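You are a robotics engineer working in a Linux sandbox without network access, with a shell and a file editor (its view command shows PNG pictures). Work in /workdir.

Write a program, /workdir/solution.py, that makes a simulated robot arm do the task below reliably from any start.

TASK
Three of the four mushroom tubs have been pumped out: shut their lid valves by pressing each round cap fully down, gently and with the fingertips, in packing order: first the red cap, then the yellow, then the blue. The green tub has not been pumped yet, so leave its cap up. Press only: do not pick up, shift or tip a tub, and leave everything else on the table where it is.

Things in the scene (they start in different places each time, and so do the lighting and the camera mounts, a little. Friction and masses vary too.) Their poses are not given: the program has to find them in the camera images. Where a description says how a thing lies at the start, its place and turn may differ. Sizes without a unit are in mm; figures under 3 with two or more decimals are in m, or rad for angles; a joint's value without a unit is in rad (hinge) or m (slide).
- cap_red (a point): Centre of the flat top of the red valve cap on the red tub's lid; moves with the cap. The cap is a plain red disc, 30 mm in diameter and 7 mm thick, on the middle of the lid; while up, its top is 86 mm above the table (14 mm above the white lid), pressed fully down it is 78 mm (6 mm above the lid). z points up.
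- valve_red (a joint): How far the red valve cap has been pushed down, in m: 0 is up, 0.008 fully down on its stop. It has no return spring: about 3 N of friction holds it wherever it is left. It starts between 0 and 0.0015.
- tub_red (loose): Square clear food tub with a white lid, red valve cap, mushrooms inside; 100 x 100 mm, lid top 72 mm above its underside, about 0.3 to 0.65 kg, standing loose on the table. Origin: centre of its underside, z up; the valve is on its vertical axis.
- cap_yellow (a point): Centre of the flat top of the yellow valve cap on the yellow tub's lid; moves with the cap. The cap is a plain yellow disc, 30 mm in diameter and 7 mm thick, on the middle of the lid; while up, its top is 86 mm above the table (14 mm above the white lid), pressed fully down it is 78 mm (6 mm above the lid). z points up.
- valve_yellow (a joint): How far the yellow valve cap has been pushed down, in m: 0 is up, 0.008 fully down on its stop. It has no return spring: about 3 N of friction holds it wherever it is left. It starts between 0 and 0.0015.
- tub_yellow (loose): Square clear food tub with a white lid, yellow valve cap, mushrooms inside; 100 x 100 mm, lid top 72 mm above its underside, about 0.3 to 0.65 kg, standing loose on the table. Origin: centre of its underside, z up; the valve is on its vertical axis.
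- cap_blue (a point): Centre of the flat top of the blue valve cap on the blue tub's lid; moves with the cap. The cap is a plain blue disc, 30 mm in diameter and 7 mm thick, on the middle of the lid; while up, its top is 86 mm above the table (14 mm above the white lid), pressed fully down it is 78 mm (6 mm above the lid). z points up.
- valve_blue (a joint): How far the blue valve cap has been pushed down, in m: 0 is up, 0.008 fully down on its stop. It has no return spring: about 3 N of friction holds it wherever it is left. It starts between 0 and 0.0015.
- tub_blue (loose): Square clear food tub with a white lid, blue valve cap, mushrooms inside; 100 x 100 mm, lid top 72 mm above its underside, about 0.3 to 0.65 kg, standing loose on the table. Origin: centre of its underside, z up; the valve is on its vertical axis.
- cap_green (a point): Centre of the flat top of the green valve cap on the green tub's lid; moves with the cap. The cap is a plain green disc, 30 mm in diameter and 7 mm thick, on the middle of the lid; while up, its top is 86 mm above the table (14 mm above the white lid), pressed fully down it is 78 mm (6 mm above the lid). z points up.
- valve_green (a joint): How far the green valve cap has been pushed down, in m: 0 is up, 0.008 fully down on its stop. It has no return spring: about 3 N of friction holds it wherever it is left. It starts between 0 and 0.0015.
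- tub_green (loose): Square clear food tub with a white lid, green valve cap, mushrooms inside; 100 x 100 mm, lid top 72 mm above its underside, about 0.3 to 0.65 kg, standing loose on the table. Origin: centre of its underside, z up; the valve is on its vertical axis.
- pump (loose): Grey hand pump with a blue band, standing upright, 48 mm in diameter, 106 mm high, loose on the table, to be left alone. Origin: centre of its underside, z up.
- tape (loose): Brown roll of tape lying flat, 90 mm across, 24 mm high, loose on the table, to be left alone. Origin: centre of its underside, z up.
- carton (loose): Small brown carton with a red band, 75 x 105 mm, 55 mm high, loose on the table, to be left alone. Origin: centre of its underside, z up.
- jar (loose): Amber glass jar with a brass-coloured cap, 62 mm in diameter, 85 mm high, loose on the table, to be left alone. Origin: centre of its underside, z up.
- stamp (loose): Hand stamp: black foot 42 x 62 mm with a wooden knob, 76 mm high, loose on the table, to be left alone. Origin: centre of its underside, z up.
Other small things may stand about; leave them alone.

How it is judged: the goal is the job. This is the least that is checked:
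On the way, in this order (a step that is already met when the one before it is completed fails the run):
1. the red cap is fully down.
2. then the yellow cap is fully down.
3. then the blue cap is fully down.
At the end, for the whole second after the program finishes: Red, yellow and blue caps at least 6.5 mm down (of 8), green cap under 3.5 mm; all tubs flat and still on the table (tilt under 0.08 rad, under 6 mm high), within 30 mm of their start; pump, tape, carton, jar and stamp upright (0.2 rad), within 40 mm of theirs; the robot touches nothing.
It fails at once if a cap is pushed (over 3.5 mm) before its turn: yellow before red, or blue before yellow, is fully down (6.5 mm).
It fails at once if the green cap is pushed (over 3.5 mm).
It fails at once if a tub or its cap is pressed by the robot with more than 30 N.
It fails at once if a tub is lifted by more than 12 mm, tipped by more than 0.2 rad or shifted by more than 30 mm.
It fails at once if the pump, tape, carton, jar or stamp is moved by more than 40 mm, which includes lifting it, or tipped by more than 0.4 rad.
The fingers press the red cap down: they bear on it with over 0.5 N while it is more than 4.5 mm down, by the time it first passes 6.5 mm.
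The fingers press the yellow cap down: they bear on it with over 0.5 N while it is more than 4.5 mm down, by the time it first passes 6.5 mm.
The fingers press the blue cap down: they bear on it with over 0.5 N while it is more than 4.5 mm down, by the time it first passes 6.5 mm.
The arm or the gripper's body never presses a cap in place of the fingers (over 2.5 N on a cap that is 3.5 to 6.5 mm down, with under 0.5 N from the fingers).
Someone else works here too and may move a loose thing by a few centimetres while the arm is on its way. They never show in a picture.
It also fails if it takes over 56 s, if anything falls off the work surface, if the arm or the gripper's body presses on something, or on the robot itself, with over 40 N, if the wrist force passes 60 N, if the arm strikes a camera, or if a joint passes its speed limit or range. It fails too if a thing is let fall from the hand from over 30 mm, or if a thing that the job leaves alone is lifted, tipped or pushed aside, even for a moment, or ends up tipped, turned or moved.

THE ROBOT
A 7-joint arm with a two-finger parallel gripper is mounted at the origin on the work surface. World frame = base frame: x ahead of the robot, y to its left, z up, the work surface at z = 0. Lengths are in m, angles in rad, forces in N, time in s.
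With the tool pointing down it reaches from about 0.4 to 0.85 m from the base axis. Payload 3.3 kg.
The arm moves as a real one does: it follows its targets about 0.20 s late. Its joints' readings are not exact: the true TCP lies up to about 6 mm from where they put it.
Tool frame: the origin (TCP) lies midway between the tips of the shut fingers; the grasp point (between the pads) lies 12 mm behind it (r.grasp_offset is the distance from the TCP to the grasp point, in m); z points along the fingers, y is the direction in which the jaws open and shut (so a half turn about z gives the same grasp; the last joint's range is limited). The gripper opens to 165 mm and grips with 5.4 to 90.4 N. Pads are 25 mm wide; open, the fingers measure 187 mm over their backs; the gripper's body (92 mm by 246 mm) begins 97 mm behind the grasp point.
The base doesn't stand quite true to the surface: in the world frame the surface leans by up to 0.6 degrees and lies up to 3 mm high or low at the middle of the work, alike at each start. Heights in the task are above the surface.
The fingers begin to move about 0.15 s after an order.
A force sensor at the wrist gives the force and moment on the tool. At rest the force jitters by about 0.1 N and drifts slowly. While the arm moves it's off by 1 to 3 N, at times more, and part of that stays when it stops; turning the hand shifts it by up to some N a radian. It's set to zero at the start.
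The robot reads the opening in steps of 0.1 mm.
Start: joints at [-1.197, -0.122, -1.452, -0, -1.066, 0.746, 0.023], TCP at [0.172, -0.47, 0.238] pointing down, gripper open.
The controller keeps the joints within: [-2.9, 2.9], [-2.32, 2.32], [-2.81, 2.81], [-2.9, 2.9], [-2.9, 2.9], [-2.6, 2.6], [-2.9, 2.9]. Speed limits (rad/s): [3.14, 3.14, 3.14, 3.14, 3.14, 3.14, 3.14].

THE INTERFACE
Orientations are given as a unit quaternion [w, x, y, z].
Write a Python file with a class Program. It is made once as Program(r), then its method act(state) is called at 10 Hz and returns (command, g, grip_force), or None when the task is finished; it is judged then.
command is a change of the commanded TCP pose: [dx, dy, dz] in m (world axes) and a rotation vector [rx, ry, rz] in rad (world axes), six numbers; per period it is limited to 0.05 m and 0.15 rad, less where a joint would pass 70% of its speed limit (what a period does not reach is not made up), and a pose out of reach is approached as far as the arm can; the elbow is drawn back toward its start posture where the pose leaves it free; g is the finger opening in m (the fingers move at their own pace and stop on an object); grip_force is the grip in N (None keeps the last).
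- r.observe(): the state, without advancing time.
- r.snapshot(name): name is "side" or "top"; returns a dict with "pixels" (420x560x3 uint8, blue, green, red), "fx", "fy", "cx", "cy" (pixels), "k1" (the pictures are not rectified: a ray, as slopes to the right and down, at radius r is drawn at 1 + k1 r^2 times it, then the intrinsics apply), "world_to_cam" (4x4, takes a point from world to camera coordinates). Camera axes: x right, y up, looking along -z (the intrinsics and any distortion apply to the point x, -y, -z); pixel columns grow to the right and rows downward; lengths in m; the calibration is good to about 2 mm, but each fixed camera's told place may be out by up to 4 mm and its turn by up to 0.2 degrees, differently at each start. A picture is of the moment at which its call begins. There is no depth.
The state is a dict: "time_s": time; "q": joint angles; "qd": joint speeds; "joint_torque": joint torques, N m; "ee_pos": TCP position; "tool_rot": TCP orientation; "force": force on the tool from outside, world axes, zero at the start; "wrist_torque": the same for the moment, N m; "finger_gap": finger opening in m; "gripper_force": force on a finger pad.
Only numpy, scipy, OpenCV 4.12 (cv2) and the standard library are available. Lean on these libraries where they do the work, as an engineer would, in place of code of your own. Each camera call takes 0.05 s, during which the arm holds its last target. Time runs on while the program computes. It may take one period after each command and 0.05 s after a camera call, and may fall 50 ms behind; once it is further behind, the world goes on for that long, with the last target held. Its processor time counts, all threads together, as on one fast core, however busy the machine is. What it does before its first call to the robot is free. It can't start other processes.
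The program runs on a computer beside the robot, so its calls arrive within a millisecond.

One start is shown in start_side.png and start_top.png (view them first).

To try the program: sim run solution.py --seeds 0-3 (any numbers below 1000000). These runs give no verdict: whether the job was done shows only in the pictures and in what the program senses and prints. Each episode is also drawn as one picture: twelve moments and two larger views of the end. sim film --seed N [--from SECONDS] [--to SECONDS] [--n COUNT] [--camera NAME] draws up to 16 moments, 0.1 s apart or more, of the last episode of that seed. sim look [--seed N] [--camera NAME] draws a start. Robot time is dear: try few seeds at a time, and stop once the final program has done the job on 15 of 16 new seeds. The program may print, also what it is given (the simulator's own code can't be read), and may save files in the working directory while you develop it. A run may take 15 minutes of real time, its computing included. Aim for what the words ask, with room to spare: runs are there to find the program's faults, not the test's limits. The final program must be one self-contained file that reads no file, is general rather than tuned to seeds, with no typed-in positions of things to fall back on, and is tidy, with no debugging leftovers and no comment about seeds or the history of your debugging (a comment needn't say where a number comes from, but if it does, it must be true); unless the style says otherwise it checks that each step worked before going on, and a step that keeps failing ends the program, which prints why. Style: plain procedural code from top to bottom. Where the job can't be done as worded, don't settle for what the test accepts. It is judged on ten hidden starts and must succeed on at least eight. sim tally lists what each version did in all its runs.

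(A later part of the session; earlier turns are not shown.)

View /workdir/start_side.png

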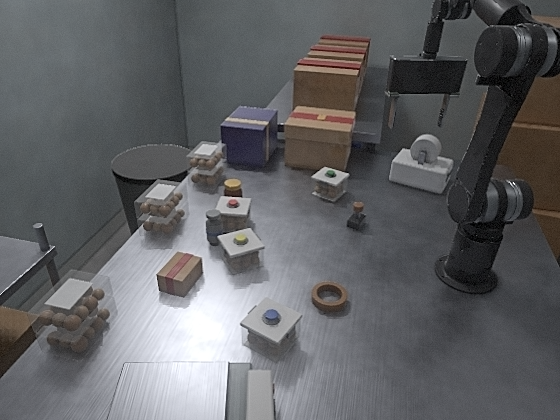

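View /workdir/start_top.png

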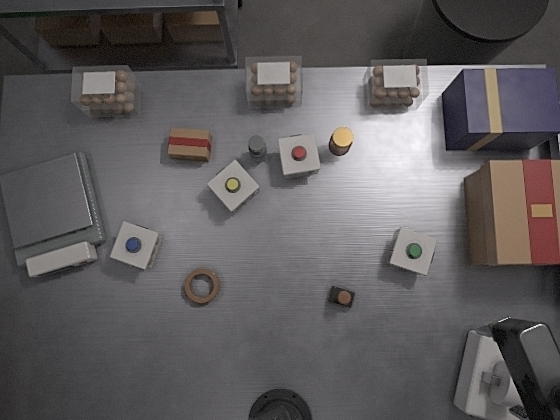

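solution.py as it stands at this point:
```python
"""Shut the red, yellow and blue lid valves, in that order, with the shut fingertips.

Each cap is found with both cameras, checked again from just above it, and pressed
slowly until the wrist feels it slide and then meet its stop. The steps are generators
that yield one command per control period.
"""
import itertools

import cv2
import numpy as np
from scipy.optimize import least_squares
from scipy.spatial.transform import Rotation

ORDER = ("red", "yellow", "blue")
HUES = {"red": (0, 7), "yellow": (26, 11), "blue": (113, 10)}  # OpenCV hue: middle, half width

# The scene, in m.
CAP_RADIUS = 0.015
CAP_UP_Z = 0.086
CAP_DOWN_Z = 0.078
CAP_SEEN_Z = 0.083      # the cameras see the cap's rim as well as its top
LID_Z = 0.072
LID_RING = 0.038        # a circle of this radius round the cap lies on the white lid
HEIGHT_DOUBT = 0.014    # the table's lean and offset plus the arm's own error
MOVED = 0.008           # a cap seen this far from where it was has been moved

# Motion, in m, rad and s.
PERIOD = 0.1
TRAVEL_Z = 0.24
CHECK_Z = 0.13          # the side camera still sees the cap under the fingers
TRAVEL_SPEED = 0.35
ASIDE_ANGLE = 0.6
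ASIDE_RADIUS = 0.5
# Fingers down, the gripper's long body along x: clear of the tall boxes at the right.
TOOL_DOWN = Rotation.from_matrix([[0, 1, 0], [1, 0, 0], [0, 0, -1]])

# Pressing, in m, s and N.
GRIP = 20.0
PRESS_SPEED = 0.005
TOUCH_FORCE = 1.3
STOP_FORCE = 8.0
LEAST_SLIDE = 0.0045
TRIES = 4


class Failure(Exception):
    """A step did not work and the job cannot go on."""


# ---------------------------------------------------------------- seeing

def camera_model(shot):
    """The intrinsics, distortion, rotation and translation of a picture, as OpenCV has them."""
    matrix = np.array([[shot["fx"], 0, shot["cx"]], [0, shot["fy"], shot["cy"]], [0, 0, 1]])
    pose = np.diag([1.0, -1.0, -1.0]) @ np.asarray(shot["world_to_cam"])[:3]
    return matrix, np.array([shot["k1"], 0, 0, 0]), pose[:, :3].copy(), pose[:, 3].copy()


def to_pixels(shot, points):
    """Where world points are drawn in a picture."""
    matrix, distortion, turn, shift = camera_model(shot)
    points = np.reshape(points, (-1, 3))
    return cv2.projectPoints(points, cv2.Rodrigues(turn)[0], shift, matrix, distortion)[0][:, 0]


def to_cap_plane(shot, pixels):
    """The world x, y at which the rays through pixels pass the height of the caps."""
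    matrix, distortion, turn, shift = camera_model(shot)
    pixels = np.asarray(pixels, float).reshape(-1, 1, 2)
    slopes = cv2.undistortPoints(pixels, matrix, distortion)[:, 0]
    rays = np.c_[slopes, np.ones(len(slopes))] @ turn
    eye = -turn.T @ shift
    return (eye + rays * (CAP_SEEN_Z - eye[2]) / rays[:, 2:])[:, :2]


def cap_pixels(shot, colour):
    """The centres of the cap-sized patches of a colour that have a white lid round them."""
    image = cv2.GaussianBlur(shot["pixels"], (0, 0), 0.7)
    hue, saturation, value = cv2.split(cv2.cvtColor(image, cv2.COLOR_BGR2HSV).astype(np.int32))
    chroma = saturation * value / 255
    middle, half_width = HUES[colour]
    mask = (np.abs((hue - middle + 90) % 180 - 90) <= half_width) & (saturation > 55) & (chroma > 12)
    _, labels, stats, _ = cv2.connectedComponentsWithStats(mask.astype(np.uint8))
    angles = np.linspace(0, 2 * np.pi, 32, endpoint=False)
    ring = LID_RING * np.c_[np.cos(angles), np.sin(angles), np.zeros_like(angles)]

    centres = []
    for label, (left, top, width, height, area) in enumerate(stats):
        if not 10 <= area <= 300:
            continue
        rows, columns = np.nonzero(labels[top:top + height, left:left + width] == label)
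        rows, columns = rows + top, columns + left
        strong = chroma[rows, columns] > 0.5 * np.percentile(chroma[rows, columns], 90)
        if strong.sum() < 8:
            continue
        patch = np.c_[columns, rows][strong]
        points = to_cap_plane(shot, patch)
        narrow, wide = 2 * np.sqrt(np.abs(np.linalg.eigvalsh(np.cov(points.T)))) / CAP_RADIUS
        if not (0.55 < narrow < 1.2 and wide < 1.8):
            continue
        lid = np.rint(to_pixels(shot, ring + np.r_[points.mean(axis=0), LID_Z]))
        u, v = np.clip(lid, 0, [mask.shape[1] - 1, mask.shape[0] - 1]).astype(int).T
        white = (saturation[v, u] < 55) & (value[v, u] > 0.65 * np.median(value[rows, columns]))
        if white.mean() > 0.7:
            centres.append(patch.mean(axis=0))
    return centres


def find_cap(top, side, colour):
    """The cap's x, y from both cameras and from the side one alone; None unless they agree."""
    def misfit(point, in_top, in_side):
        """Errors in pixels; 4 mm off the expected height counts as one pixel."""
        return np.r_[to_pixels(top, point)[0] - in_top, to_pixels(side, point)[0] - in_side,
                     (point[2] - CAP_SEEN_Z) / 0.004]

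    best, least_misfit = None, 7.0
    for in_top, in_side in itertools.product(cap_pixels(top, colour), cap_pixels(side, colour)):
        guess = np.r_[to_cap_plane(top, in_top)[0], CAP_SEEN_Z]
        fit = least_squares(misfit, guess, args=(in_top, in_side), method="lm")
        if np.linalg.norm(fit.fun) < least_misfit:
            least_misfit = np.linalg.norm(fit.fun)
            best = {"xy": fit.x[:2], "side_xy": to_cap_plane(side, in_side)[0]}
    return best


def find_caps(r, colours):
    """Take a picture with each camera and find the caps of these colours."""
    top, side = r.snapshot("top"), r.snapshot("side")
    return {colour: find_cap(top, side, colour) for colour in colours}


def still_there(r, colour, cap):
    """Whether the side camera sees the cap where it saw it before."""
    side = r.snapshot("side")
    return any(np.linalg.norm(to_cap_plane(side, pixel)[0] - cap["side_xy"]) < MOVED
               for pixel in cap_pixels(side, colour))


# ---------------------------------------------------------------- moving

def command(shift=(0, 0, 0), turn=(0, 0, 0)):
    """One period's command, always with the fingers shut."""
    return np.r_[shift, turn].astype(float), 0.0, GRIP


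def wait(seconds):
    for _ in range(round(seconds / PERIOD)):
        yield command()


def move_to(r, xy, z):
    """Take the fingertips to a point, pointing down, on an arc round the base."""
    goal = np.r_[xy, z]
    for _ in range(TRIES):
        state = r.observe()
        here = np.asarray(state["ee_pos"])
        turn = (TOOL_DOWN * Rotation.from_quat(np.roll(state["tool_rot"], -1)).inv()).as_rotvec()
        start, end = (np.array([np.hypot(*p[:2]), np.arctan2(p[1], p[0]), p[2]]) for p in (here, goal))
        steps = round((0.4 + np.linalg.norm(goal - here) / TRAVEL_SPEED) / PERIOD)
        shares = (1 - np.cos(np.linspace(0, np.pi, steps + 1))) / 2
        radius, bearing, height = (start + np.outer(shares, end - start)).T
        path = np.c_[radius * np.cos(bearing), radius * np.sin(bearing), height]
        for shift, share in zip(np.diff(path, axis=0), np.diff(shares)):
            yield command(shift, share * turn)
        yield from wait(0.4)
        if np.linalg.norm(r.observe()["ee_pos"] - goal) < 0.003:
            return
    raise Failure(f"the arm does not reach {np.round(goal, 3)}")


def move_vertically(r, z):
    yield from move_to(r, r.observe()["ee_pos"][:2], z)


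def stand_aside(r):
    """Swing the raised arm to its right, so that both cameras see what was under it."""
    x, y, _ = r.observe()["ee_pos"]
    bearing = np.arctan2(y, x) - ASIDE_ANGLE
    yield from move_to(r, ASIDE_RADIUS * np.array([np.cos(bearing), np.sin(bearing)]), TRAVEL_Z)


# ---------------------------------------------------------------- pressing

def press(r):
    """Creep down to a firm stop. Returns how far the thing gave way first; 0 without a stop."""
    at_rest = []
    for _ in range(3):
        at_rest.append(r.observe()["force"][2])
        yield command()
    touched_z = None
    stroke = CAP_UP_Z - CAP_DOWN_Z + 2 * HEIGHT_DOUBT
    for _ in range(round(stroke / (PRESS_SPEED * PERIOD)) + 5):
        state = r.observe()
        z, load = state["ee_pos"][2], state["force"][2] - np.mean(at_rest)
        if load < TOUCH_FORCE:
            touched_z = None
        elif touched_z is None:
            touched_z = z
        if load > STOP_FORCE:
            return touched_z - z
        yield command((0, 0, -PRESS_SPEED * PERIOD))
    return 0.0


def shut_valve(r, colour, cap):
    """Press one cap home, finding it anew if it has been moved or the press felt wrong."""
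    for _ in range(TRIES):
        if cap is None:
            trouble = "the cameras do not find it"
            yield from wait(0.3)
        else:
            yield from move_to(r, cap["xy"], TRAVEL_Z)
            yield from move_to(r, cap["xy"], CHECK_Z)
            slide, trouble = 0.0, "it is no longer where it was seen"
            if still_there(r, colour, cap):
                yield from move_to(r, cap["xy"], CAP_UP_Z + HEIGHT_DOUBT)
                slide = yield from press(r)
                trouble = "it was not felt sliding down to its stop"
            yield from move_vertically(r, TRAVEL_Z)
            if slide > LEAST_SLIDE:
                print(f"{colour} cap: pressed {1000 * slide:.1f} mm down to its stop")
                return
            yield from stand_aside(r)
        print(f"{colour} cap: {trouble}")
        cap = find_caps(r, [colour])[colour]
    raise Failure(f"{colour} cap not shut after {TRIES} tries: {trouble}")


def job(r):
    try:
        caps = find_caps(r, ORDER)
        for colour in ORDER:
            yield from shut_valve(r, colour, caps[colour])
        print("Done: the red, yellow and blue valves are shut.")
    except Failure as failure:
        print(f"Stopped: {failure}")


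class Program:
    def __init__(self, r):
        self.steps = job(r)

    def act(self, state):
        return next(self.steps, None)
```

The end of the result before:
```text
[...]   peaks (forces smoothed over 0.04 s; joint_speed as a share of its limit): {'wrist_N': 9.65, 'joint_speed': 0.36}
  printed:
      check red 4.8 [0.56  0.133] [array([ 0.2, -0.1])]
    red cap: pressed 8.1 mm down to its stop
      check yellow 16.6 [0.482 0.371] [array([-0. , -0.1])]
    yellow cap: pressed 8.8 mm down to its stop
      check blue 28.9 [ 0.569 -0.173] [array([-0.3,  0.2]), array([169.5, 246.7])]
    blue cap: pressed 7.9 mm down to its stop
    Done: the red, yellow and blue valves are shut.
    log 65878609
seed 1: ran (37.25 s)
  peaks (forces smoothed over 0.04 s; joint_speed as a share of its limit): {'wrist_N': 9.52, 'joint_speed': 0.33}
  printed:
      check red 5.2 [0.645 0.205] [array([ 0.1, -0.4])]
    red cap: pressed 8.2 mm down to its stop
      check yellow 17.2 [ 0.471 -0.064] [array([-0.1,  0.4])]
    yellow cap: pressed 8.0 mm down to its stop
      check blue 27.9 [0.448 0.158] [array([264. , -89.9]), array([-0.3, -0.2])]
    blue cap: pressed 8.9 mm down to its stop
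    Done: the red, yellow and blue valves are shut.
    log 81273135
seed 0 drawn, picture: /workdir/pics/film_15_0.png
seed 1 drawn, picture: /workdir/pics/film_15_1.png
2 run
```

```bash
cd /workdir; cat > a.py <<'E'
import pickle,sys
from solution import *
np.set_printoptions(precision=1,suppress=True,linewidth=200)
rows=[]
for k in sys.argv[2:]:
    log,shots=pickle.load(open(f'data/r{k}.pkl','rb'))
    if sys.argv[1]=='f':
        out=''
        for st,c in log:
            if st['ee_pos'][2]<.102: out+=f"{st['ee_pos'][2]*1e3:.1f}:{st['force'][2]:.1f} "
            elif out: print(round(st['time_s'],1),out); out=''
    row=[]
    for n,st,d in shots:
        if st['ee_pos'][2]<.1:
            p=to_pixels(d,np.array(st['ee_pos']))[0]
            for im in (d,shots[-1][2]):
                row.append(cv2.resize(cv2.getRectSubPix(im['pixels'],(50,44),tuple(p)),None,fx=5,fy=5,interpolation=cv2.INTER_CUBIC))
    row=(row+[row[0]*0]*6)[:6]
    rows.append(np.hstack(row))
cv2.imwrite('pics/press.png',np.vstack(rows))
E
python3 a.py f 65878609 81273135
```

View /workdir/pics/press.png

View /workdir/pics/film_15_0.png

```text
12.3 100.6:0.1 99.8:-0.0 99.5:-0.2 99.4:-0.2 99.3:-0.2 99.3:-0.1 99.2:-0.2 98.9:-0.1 98.5:0.1 98.1:-0.1 97.6:-0.1 97.1:-0.2 96.6:0.2 96.1:0.1 95.6:0.2 95.1:0.0 94.6:-0.0 94.1:-0.4 93.6:0.1 93.1:-0.1 92.6:-0.0 92.1:-0.1 91.6:-0.3 91.1:-0.2 90.6:-0.1 90.1:-0.3 89.6:0.0 89.1:0.2 88.6:0.5 88.1:0.4 87.6:-0.0 87.1:-0.1 86.6:-0.1 86.1:-0.2 85.6:0.0 85.1:-0.1 84.6:0.0 84.1:0.3 83.6:0.1 83.1:0.0 82.6:-0.0 82.1:0.2 81.6:0.0 81.1:0.3 80.8:2.1 80.6:3.1 80.1:3.2 79.5:3.4 78.8:3.1 78.2:3.0 77.6:3.2 77.1:3.4 76.6:3.3 76.1:3.1 75.6:3.2 75.1:3.1 74.5:2.7 74.1:2.9 73.7:4.0 73.4:5.1 73.2:6.4 72.9:7.7 72.7:8.6 72.5:9.0 72.6:2.4 77.4:-2.8 93.3:-0.8 
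23.7 100.6:-0.3 99.7:-0.4 99.4:-0.1 99.3:-0.4 99.2:-0.6 99.2:-0.4 99.1:-0.6 98.9:-0.2 98.4:-0.0 98.0:-0.1 97.4:-0.1 96.9:-0.2 96.4:-0.0 96.0:0.2 95.5:-0.3 95.0:-0.0 94.5:-0.0 94.0:-0.2 93.5:-0.0 93.0:-0.0 92.5:0.0 92.0:-0.4 91.4:-0.0 91.0:-0.3 90.5:0.1 90.0:0.1 89.5:-0.1 89.0:0.3 88.5:-0.1 88.0:0.3 87.5:0.1 87.0:0.0 86.5:0.1 86.0:-0.1 85.5:-0.0 85.0:0.0 84.5:0.3 84.0:0.1 83.5:0.1 83.0:0.0 82.9:2.8 82.6:3.3 82.0:3.2 81.3:3.0 80.6:2.9 80.0:2.8 79.5:3.2 79.0:3.1 78.5:3.3 78.0:2.9 77.4:2.9 76.9:2.9 76.5:3.1 75.9:2.7 75.5:3.1 75.0:3.7 74.8:5.0 74.6:6.2 74.3:7.6 74.1:8.2 73.9:9.0 74.0:2.7 78.5:-2.8 94.1:-1.5 
36.5 100.5:-0.6 99.7:-0.6 99.4:-0.2 99.3:-0.3 99.2:-0.3 99.1:-0.2 99.0:0.1 98.8:-0.2 98.4:-0.4 97.9:-0.1 97.4:-0.1 96.9:0.0 96.4:0.2 95.9:0.3 95.4:0.6 95.0:0.1 94.5:0.4 93.9:-0.3 93.4:0.0 93.0:0.3 92.4:0.3 91.9:0.2 91.5:0.2 91.0:0.3 90.4:0.1 89.9:0.2 89.5:0.4 89.0:-0.1 88.4:-0.0 88.0:-0.1 87.5:0.0 86.9:0.2 86.4:0.5 85.9:0.3 85.4:0.2 84.9:0.5 84.4:0.4 84.0:0.4 83.5:0.3 82.9:0.3 82.4:0.1 82.0:0.2 81.5:-0.1 80.9:0.2 80.5:0.4 79.9:0.2 79.5:2.1 79.4:3.4 79.0:3.2 78.4:3.2 77.7:3.5 77.1:3.6 76.5:3.5 76.0:3.3 75.4:3.2 74.9:3.0 74.4:3.0 73.9:3.5 73.4:3.5 72.9:3.2 72.5:4.3 72.3:5.4 72.0:6.4 71.8:7.6 71.6:8.9 71.4:9.6 71.4:3.1 76.2:-2.6 92.0:-2.5 
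12.8 100.4:-0.5 99.6:0.1 99.3:0.0 99.2:0.2 99.2:-0.2 99.1:-0.0 99.0:0.1 98.8:0.1 98.4:0.2 97.9:0.0 97.3:0.0 96.8:-0.2 96.4:0.2 95.8:0.1 95.3:0.1 94.8:0.2 94.3:0.1 93.8:0.1 93.3:0.5 92.8:0.3 92.3:0.3 91.8:0.2 91.3:0.5 90.8:0.2 90.2:0.3 89.8:0.0 89.3:0.4 88.8:0.2 88.3:0.3 87.9:0.2 87.3:0.1 86.8:0.1 86.4:0.4 85.9:0.3 85.3:0.2 84.9:0.3 84.3:0.2 83.8:0.3 83.4:0.6 82.8:0.4 82.3:0.1 81.9:0.4 81.4:0.4 80.8:0.1 80.3:0.3 80.2:2.8 80.0:3.1 79.4:3.2 78.7:3.1 78.0:3.3 77.4:3.3 76.9:3.2 76.4:2.7 75.9:3.1 75.3:2.9 74.8:3.0 74.3:3.3 73.8:3.0 73.3:3.0 73.0:4.4 72.8:5.3 72.5:6.4 72.3:7.2 72.1:8.3 71.9:9.0 72.0:2.8 76.2:-1.8 91.5:-0.0 
24.6 100.8:-0.3 99.8:0.0 99.5:-0.1 99.4:0.3 99.3:0.2 99.2:0.2 99.2:0.2 98.9:0.1 98.5:0.3 98.0:0.3 97.5:-0.1 97.0:-0.0 96.6:-0.2 96.1:0.5 95.5:-0.0 95.1:0.2 94.6:-0.1 94.1:0.0 93.6:0.0 93.1:-0.0 92.6:0.0 92.1:-0.0 91.6:-0.1 91.1:-0.1 90.6:-0.2 90.1:-0.5 89.5:-0.1 89.1:-0.1 88.6:0.0 88.1:0.1 87.6:-0.1 87.1:0.1 86.6:-0.3 86.1:-0.1 85.6:0.0 85.1:0.2 84.6:0.3 84.1:0.2 83.6:0.3 83.1:0.4 82.6:0.1 82.1:0.1 81.6:0.2 81.1:0.1 80.9:3.5 80.5:3.1 79.9:3.2 79.3:3.3 78.7:3.2 78.1:3.1 77.6:3.6 77.0:3.2 76.5:3.5 76.0:3.5 75.6:3.5 75.1:3.4 74.6:3.5 74.0:3.6 73.8:5.0 73.5:6.5 73.2:7.5 72.9:8.6 72.7:9.5 72.9:2.2 78.6:-2.6 94.5:-1.7 
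35.1 100.8:-0.1 99.8:-0.0 99.5:-0.3 99.4:-0.1 99.3:-0.3 99.2:-0.3 99.2:-0.1 98.9:-0.3 98.5:-0.1 98.0:0.1 97.5:-0.0 97.0:0.2 96.5:-0.0 96.1:-0.2 95.6:0.3 95.1:0.4 94.5:0.2 94.0:0.1 93.6:-0.1 93.1:0.2 92.6:0.4 92.1:-0.0 91.6:0.2 91.1:-0.1 90.6:-0.1 90.0:-0.1 89.6:0.1 89.1:0.3 88.6:0.3 88.1:0.2 87.5:0.3 87.1:0.1 86.6:0.2 86.1:0.1 85.6:0.1 85.1:0.1 84.6:0.2 84.1:0.3 83.6:0.1 83.1:0.3 82.8:2.9 82.5:3.5 81.9:3.4 81.3:3.6 80.7:3.6 80.1:3.4 79.6:3.6 79.1:3.2 78.6:3.3 78.1:3.2 77.5:3.3 77.0:2.9 76.6:3.2 76.0:3.2 75.5:3.1 75.0:3.1 74.7:4.9 74.4:6.1 74.2:7.5 73.9:8.7 73.7:9.6 73.8:2.1 79.5:-2.3 95.4:-0.8
```

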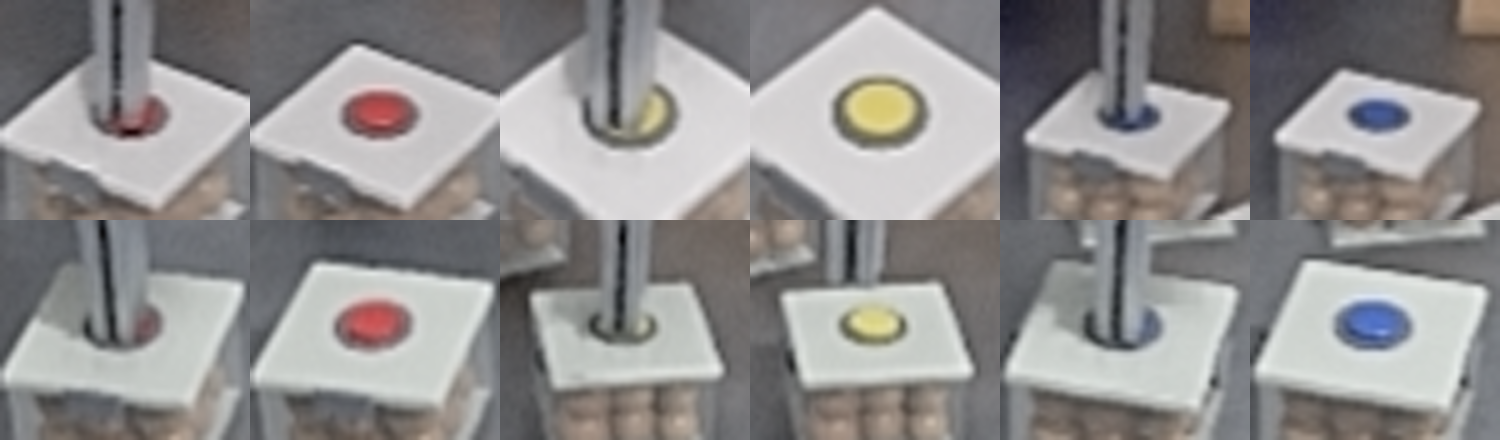

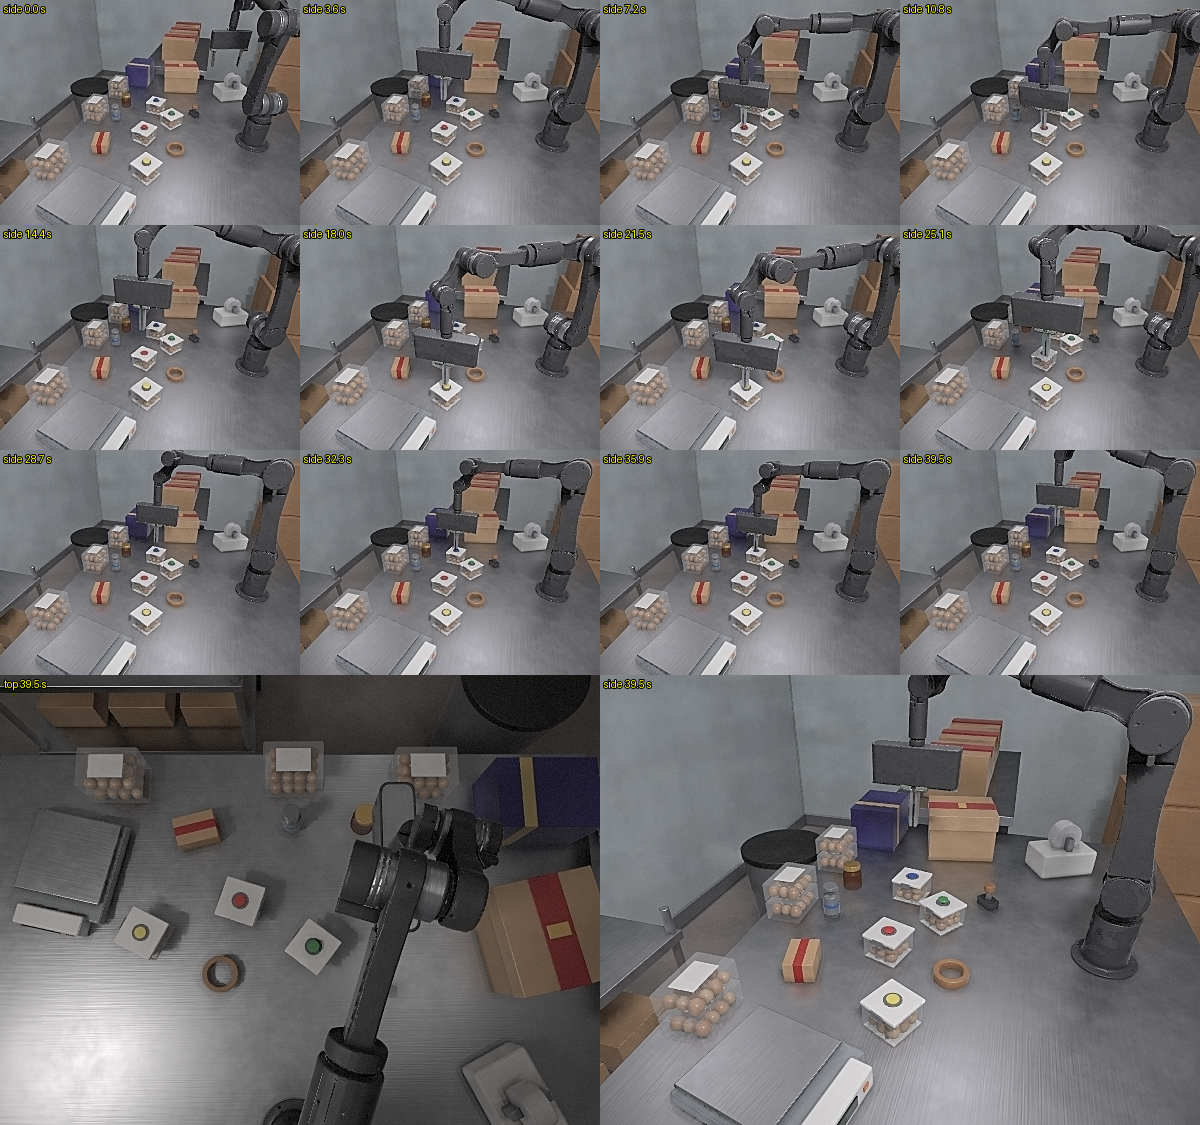

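```bash
cd /workdir; python3 - <<'E'
s=open('solution.py').read()
a=s.index('def press(r)'); b=s.index('def job(r)')
s=s[:a]+'''def press(r):
    """Creep down to a firm stop. Returns how far the cap slid and whether a stop was met."""
    at_rest = []
    for _ in range(3):
        at_rest.append(r.observe()["force"][2])
        yield command()
    touched_z = None
    for _ in range(round(PRESS_TIME / PERIOD)):
        state = r.observe()
        z, load = state["ee_pos"][2], state["force"][2] - np.mean(at_rest)
        if load < TOUCH_FORCE:
            touched_z = None
        elif touched_z is None:
            touched_z = z
        if load > STOP_FORCE:
            return max(0.0, touched_z - z - FLEX), True
        if z < CAP_DOWN_Z - HEIGHT_DOUBT - FLEX:
            break
        speed = FEEL_SPEED if touched_z is None else PRESS_SPEED
        yield command((0, 0, -speed * PERIOD))
    return 0.0, False


def shut_valve(r, colour, cap):
    """Press one cap home, finding it anew if it has been moved or the press felt wrong."""
    travel = 0.0
    for _ in range(TRIES):
        if cap is None:
            trouble = "the cameras do not find it"
            yield from wait(0.3)
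        else:
            yield from move_to(r, cap["xy"], TRAVEL_Z)
            yield from move_to(r, cap["xy"], CHECK_Z)
            on_stop, trouble = False, "it is no longer where it was seen"
            if still_there(r, colour, cap):
                if r.observe()["finger_gap"] > SHUT_GAP:
                    raise Failure("the fingers do not shut")
                yield from move_to(r, cap["xy"], CAP_UP_Z + HEIGHT_DOUBT)
                slide, on_stop = yield from press(r)
                travel += slide
                trouble = "it was not felt sliding down to its stop"
            yield from move_to(r, cap["xy"], TRAVEL_Z)
            if on_stop and travel > LEAST_TRAVEL:
                print(f"{colour} cap: pressed {1000 * travel:.1f} mm down to its stop")
                return
            yield from stand_aside(r)
        print(f"{colour} cap: {trouble}")
        cap = find_caps(r, [colour])[colour]
    raise Failure(f"{colour} cap not shut after {TRIES} tries: {trouble}")


'''+s[b:]
s=s.replace('''def move_vertically(r, z):
    yield from move_to(r, r.observe()["ee_pos"][:2], z)


''','')
s=s.replace('''PRESS_SPEED = 0.005
''','''SHUT_GAP = 0.003
FEEL_SPEED = 0.010      # until the fingers touch
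PRESS_SPEED = 0.005
PRESS_TIME = 7.0
''').replace('''LEAST_SLIDE = 0.0045
''','''FLEX = 0.0011           # how far the arm's reading sinks on the stop, up to STOP_FORCE
LEAST_TRAVEL = 0.005    # a cap has 6.5 to 8 mm to go, and the touch is noticed a little late
''')
s=s.replace("# Motion, in m, rad and s.","# Motion, in m, rad, s and N.").replace('''TRAVEL_SPEED = 0.35
''','''TRAVEL_SPEED = 0.35
BUMP_FORCE = 20.0
''').replace('''            yield command(shift, share * turn)
''','''            yield command(shift, share * turn)
            if np.linalg.norm(r.observe()["force"]) > BUMP_FORCE:
                raise Failure("the hand has run into something")
''')
s=s.replace('''def job(r):
    try:
        caps = find_caps(r, ORDER)
''','''def survey(r):
    """Find all three caps before anything is touched."""
    for _ in range(TRIES):
        caps = find_caps(r, ORDER)
        missing = [colour for colour in ORDER if caps[colour] is None]
        if not missing:
            return caps
        yield from wait(0.3)
    raise Failure(f"the cameras do not find these caps: {', '.join(missing)}")


def job(r):
    try:
        caps = yield from survey(r)
''')
s=s.replace('''def survey(r):''','''# ---------------------------------------------------------------- the job

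def survey(r):''')
open('solution.py','w').write(s)
E
cat solution.py tail.txt > dbg.py; sim run dbg.py --seeds 2-7
```

```text
seed 2: ran (31.25 s)
  peaks (forces smoothed over 0.04 s; joint_speed as a share of its limit): {'wrist_N': 9.98, 'joint_speed': 0.39}
  printed:
      check red 4.5 [0.445 0.049] [array([-0.2,  0.1])]
    red cap: pressed 6.8 mm down to its stop
      check yellow 13.1 [ 0.618 -0.024] [array([0., 0.])]
    yellow cap: pressed 7.3 mm down to its stop
      check blue 22.9 [ 0.531 -0.235] [array([-0.3,  1.5]), array([206.4, 240.9])]
    blue cap: pressed 6.6 mm down to its stop
    Done: the red, yellow and blue valves are shut.
    log 74122060
seed 3: ran (30.55 s)
  peaks (forces smoothed over 0.04 s; joint_speed as a share of its limit): {'wrist_N': 9.59, 'joint_speed': 0.35}
  printed:
      check red 4.7 [0.568 0.006] [array([0.3, 0.7])]
    red cap: pressed 7.0 mm down to its stop
      check yellow 13.3 [ 0.536 -0.204] [array([0., 0.])]
    yellow cap: pressed 7.5 mm down to its stop
      check blue 22.1 [ 0.523 -0.367] [array([0., 0.]), array([228.1, 448.8])]
    blue cap: pressed 7.0 mm down to its stop
    Done: the red, yellow and blue valves are shut.
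    log 75457042
seed 4: ran (33.65 s)
  peaks (forces smoothed over 0.04 s; joint_speed as a share of its limit): {'wrist_N': 9.71, 'joint_speed': 0.33}
  printed:
      check red 5.5 [0.599 0.32 ] [array([ 0.5, -0.1])]
    red cap: pressed 7.0 mm down to its stop
      check yellow 15.9 [ 0.683 -0.153] [array([0., 0.])]
    yellow cap: pressed 7.7 mm down to its stop
      check blue 25.1 [ 0.526 -0.364] [array([0., 0.]), array([162.6, 486.1])]
    blue cap: pressed 6.7 mm down to its stop
    Done: the red, yellow and blue valves are shut.
    log 74655347
seed 5: ran (31.75 s)
  peaks (forces smoothed over 0.04 s; joint_speed as a share of its limit): {'wrist_N': 9.47, 'joint_speed': 0.32}
  printed:
      check red 4.2 [ 0.598 -0.284] [array([0., 0.])]
    red cap: pressed 7.8 mm down to its stop
      check yellow 14.2 [0.549 0.014] [array([0., 0.])]
    yellow cap: pressed 6.7 mm down to its stop
      check blue 24.2 [0.603 0.385] [array([ 0.1, -0. ])]
    blue cap: pressed 7.2 mm down to its stop
    Done: the red, yellow and blue valves are shut.
    log 65949017
seed 6: ran (30.95 s)
  peaks (forces smoothed over 0.04 s; joint_speed as a share of its limit): {'wrist_N': 10.17, 'joint_speed': 0.39}
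  printed:
      check red 4.2 [ 0.449 -0.099] [array([-0.6,  0.6])]
    red cap: pressed 7.8 mm down to its stop
      check yellow 12.8 [0.609 0.036] [array([0.2, 0.1])]
    yellow cap: pressed 7.1 mm down to its stop
      check blue 22.6 [ 0.578 -0.181] [array([-0.8,  1.7]), array([123.8, 246.4])]
    blue cap: pressed 6.8 mm down to its stop
    Done: the red, yellow and blue valves are shut.
    log 70303641
seed 7: ran (31.35 s)
  peaks (forces smoothed over 0.04 s; joint_speed as a share of its limit): {'wrist_N': 9.79, 'joint_speed': 0.35}
  printed:
      check red 4.2 [ 0.551 -0.189] [array([0., 0.])]
    red cap: pressed 7.5 mm down to its stop
      check yellow 14.2 [0.613 0.113] [array([0., 0.])]
    yellow cap: pressed 7.1 mm down to its stop
      check blue 23.8 [0.644 0.316] [array([0.2, 0.1])]
    blue cap: pressed 7.7 mm down to its stop
    Done: the red, yellow and blue valves are shut.
    log 73127598
seed 2 drawn, picture: /workdir/pics/film_21_2.png
seed 3 drawn, picture: /workdir/pics/film_21_3.png
seed 4 drawn, picture: /workdir/pics/film_21_4.png
seed 5 drawn, picture: /workdir/pics/film_21_5.png
seed 6 drawn, picture: /workdir/pics/film_21_6.png
seed 7 drawn, picture: /workdir/pics/film_21_7.png
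6 run
```

```bash
cd /workdir; python3 a.py n 74122060 75457042 74655347 65949017 70303641 73127598; cat > b.py <<'E'
import pickle
from solution import *
rows=[]
for k in (75457042,65949017):
    log,shots=pickle.load(open(f'data/r{k}.pkl','rb'))
    rows.append(np.hstack([cv2.resize(cv2.getRectSubPix(d['pixels'],(140,140),tuple(to_pixels(d,np.array(st['ee_pos']))[0])),None,fx=3,fy=3,interpolation=cv2.INTER_CUBIC) for n,st,d in shots if .12<st['ee_pos'][2]<.14]))
log,shots=pickle.load(open(f'data/r75457042.pkl','rb'))
z=lambda im:cv2.resize(im,None,fx=3,fy=3,interpolation=cv2.INTER_CUBIC)
rows.append(np.hstack([z(shots[0][2]['pixels'][170:310,400:540]),z(shots[1][2]['pixels'][80:220,260:400]),z(shots[-2][2]['pixels'][80:220,260:400])]))
cv2.imwrite('pics/b.png',np.vstack(rows))
E
python3 b.py
```

View /workdir/pics/b.png

View /workdir/pics/press.png

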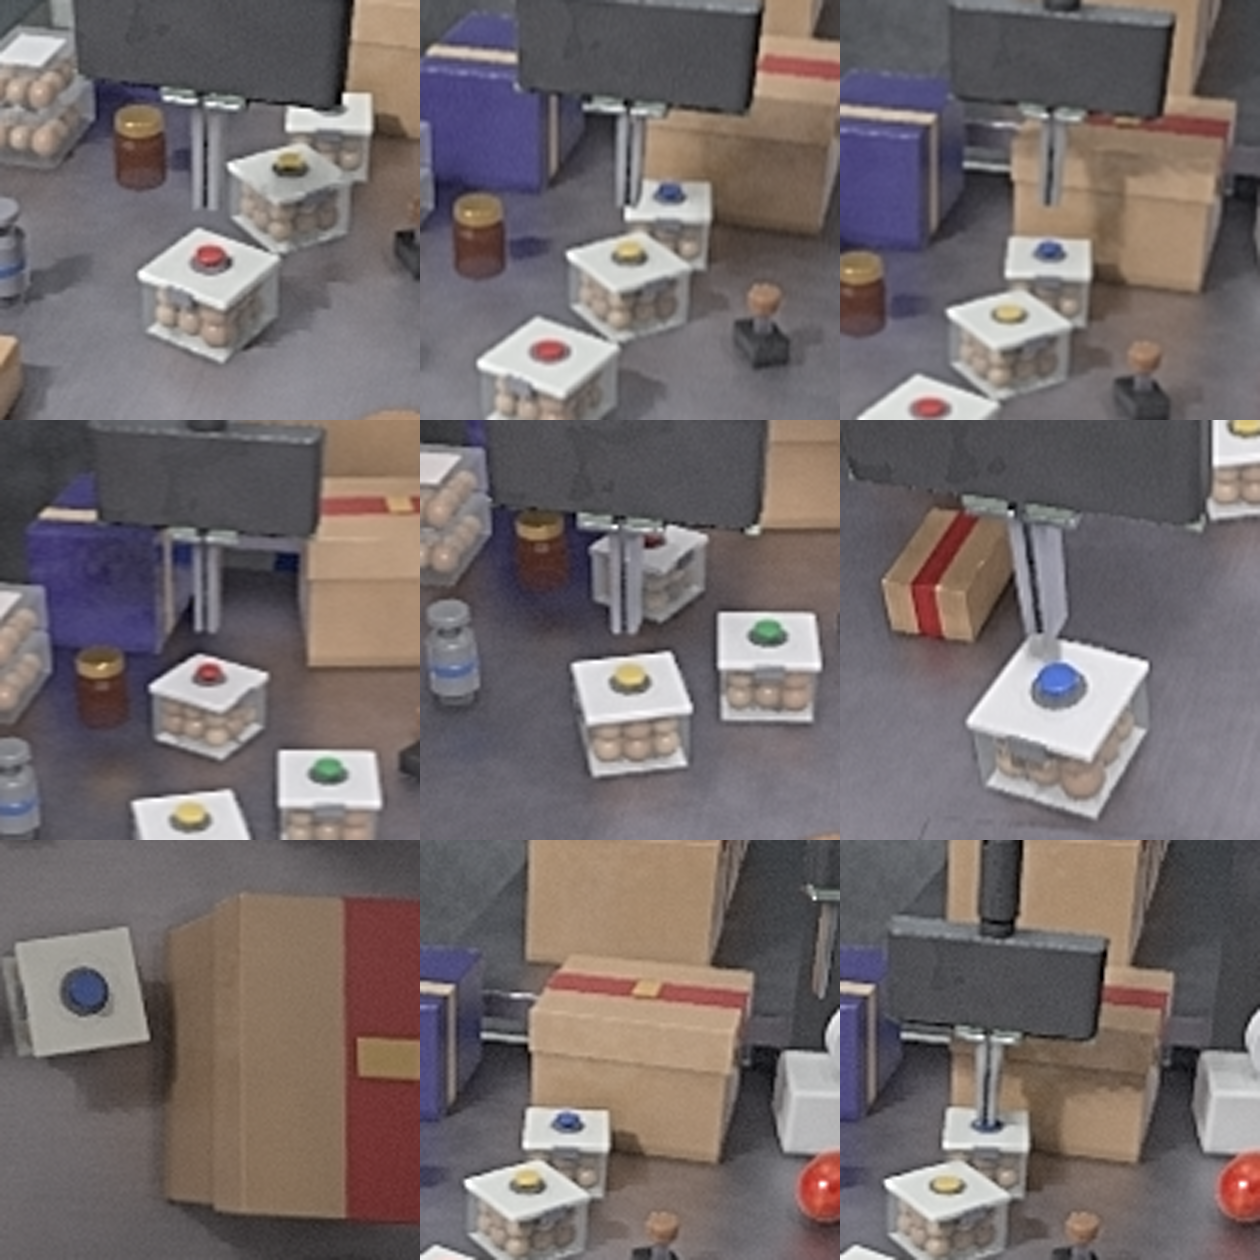

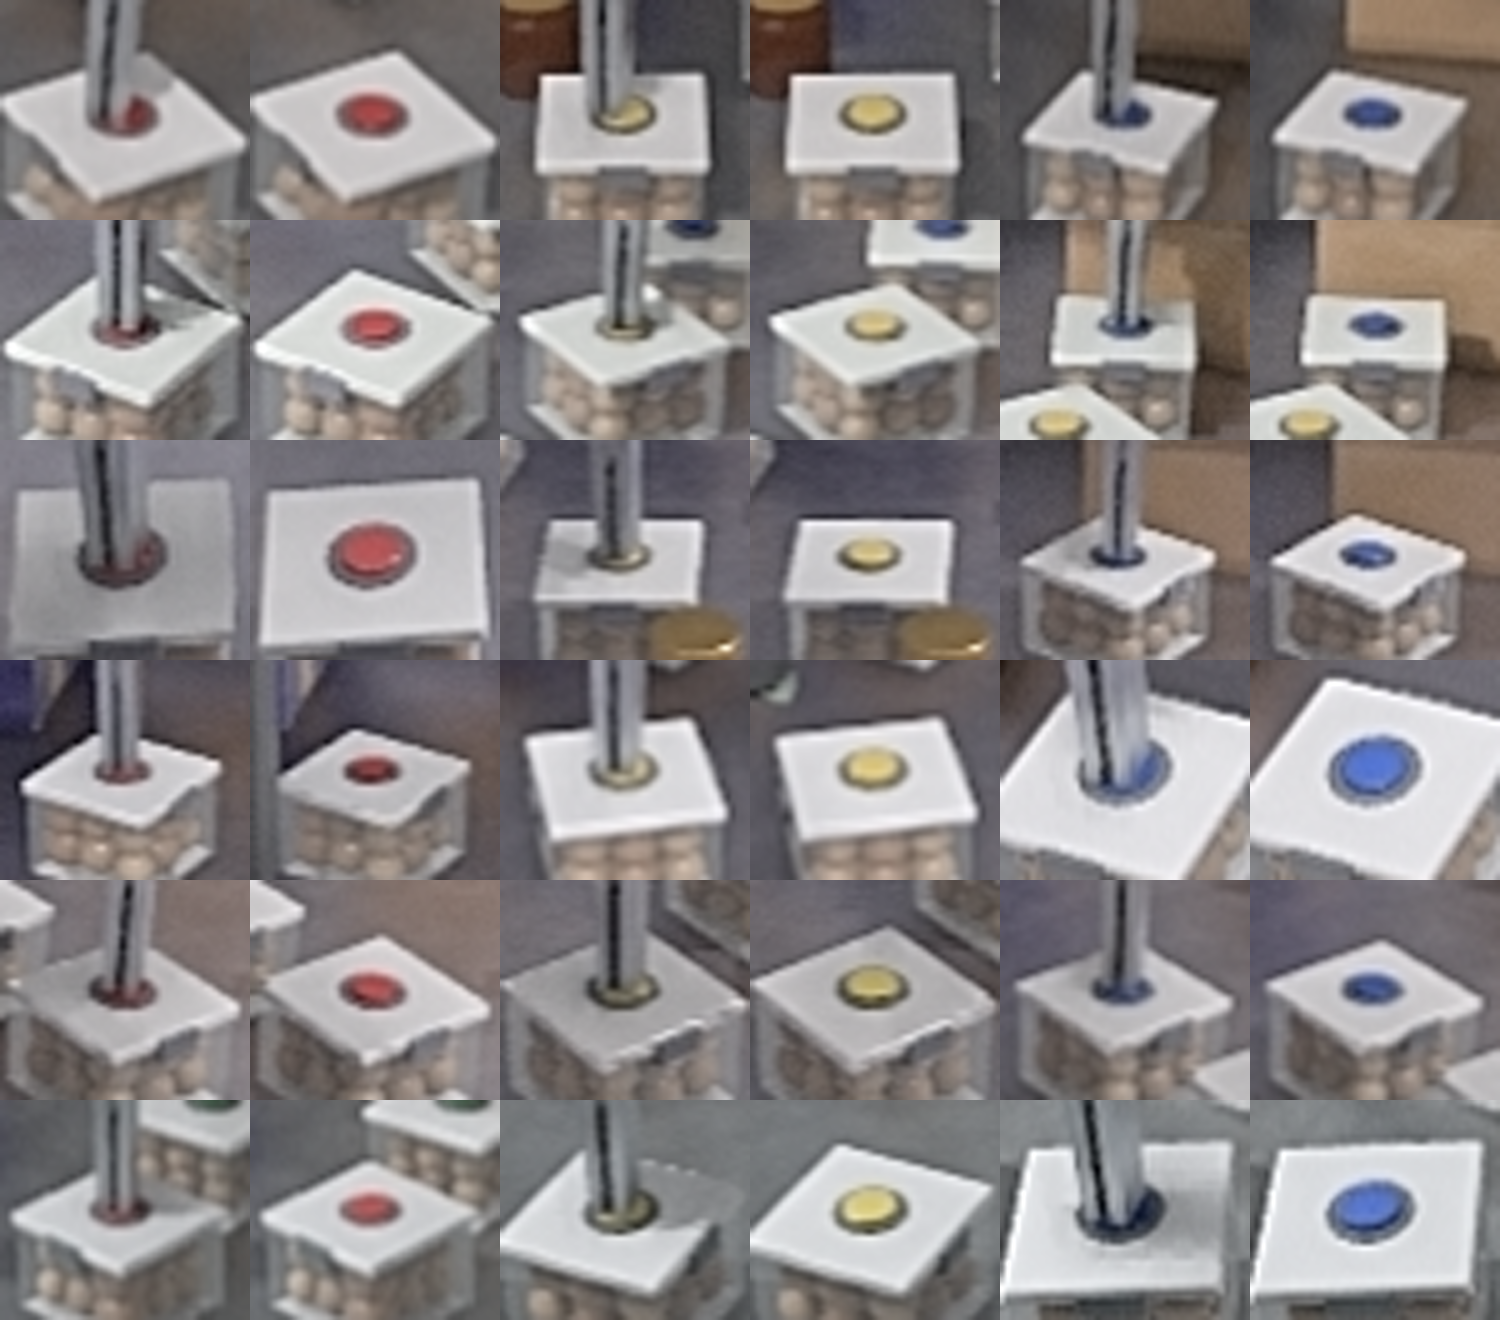

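```bash
cd /workdir; cat solution.py tail.txt > inj.py; cat >> inj.py <<'E'
_sv=survey
def survey(r):
    c=yield from _sv(r)
    c['red']['xy']=c['red']['xy']+[0.033,0]
    for k in('xy','side_xy'): c['blue'][k]=c['blue'][k]+[-0.02,0.025]
    return c
E
sim run inj.py --seeds 3,10
cat > t3.py <<'E'
import pickle,glob
from solution import *
rng=np.random.default_rng(0)
D=[pickle.load(open(f,'rb')) for f in glob.glob('data/s*.pkl')]
for name,g,o in [('dim.5',.5,0),('dim.35',.35,0),('bright',1.3,0),('haze',.85,35),('warm',[.88,1,1.1],0),('cool',[1.1,1,.88],0)]:
    bad=[];mx=0
    for d in D:
        e={c:dict(d[c],pixels=np.clip(d[c]['pixels']*np.array(g)+o+rng.normal(0,2,(420,560,3)),0,255).astype(np.uint8)) for c in d}
        for k in ORDER:
            a=find_cap(d['top'],d['side'],k);b=find_cap(e['top'],e['side'],k)
            if b is None: bad.append((k,len(cap_pixels(e['top'],k)),len(cap_pixels(e['side'],k))))
            else: mx=max(mx,np.linalg.norm(a['xy']-b['xy']))
    print(name,round(mx*1e3,1),bad)
E
python3 t3.py
```

```text
seed 3: ran (48.9 s)
  peaks (forces smoothed over 0.04 s; joint_speed as a share of its limit): {'wrist_N': 10.52, 'joint_speed': 0.35}
  printed:
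      check red 4.7 [0.601 0.006] [array([0.4, 0.3])]
    red cap: it was not felt sliding down to its stop
      check red 16.2 [0.568 0.007] [array([0. , 0.7])]
    red cap: pressed 7.2 mm down to its stop
      check yellow 25.9 [ 0.536 -0.204] [array([0., 0.])]
    yellow cap: pressed 7.5 mm down to its stop
      check blue 34.5 [ 0.503 -0.342] [array([ 19.7, -25.6]), array([248.1, 423.8])]
    blue cap: it is no longer where it was seen
      check blue 40.4 [ 0.522 -0.367] [array([0.3, 0.6]), array([228.6, 449.3])]
    blue cap: pressed 7.0 mm down to its stop
    Done: the red, yellow and blue valves are shut.
    log 75457042
seed 10: ran (48.0 s)
  peaks (forces smoothed over 0.04 s; joint_speed as a share of its limit): {'wrist_N': 11.29, 'joint_speed': 0.35}
  printed:
      check red 4.7 [0.582 0.005] [array([0., 0.])]
    red cap: it was not felt sliding down to its stop
      check red 16.1 [0.549 0.005] [array([ 0.2, -0.3])]
    red cap: pressed 7.6 mm down to its stop
      check yellow 24.9 [ 0.41  -0.103] [array([0.1, 0.4])]
    yellow cap: pressed 6.8 mm down to its stop
      check blue 34.0 [0.511 0.274] [array([ 19.7, -25.1])]
    blue cap: it is no longer where it was seen
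      check blue 39.7 [0.531 0.248] [array([ 0.2, -0. ])]
    blue cap: pressed 6.7 mm down to its stop
    Done: the red, yellow and blue valves are shut.
    log 73055295
seed 3 drawn, picture: /workdir/pics/film_23_3.png
seed 10 drawn, picture: /workdir/pics/film_23_10.png
2 run
dim.5 0.7 [('blue', 1, 0)]
dim.35 0.7 [('blue', 0, 1), ('blue', 1, 0), ('blue', 1, 0)]
bright 0.6 []
haze 1.3 [('blue', 1, 0), ('blue', 1, 0)]
warm 0.0 [('red', 0, 1), ('yellow', 1, 3), ('blue', 0, 1), ('red', 0, 0), ('yellow', 0, 1), ('blue', 0, 0), ('red', 0, 1), ('yellow', 2, 1), ('blue', 0, 1), ('red', 0, 1), ('yellow', 0, 0), ('blue', 0, 0), ('red', 0, 2), ('yellow', 0, 0), ('blue', 0, 1), ('red', 0, 1), ('yellow', 7, 4), ('blue', 0, 0), ('red', 0, 2), ('yellow', 3, 3), ('blue', 0, 2), ('red', 0, 2), ('yellow', 2, 2), ('blue', 0, 1), ('red', 0, 0), ('yellow', 0, 1), ('blue', 0, 0), ('red', 0, 1), ('yellow', 0, 1), ('blue', 0, 0), ('red', 0, 1), ('yellow', 0, 2), ('blue', 0, 0), ('red', 0, 0), ('yellow', 0, 5), ('blue', 0, 1)]
cool 768.5 [('blue', 4, 3), ('yellow', 0, 0), ('blue', 2, 3), ('red', 1, 0), ('yellow', 3, 0), ('blue', 5, 0), ('yellow', 3, 2), ('blue', 2, 2), ('yellow', 2, 2), ('blue', 2, 0), ('yellow', 1, 0), ('blue', 4, 1), ('blue', 20, 1), ('yellow', 1, 2), ('blue', 3, 1), ('yellow', 3, 1), ('blue', 5, 2), ('yellow', 1, 0), ('red', 1, 0), ('yellow', 0, 1), ('blue', 1, 4), ('blue', 4, 12)]
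```

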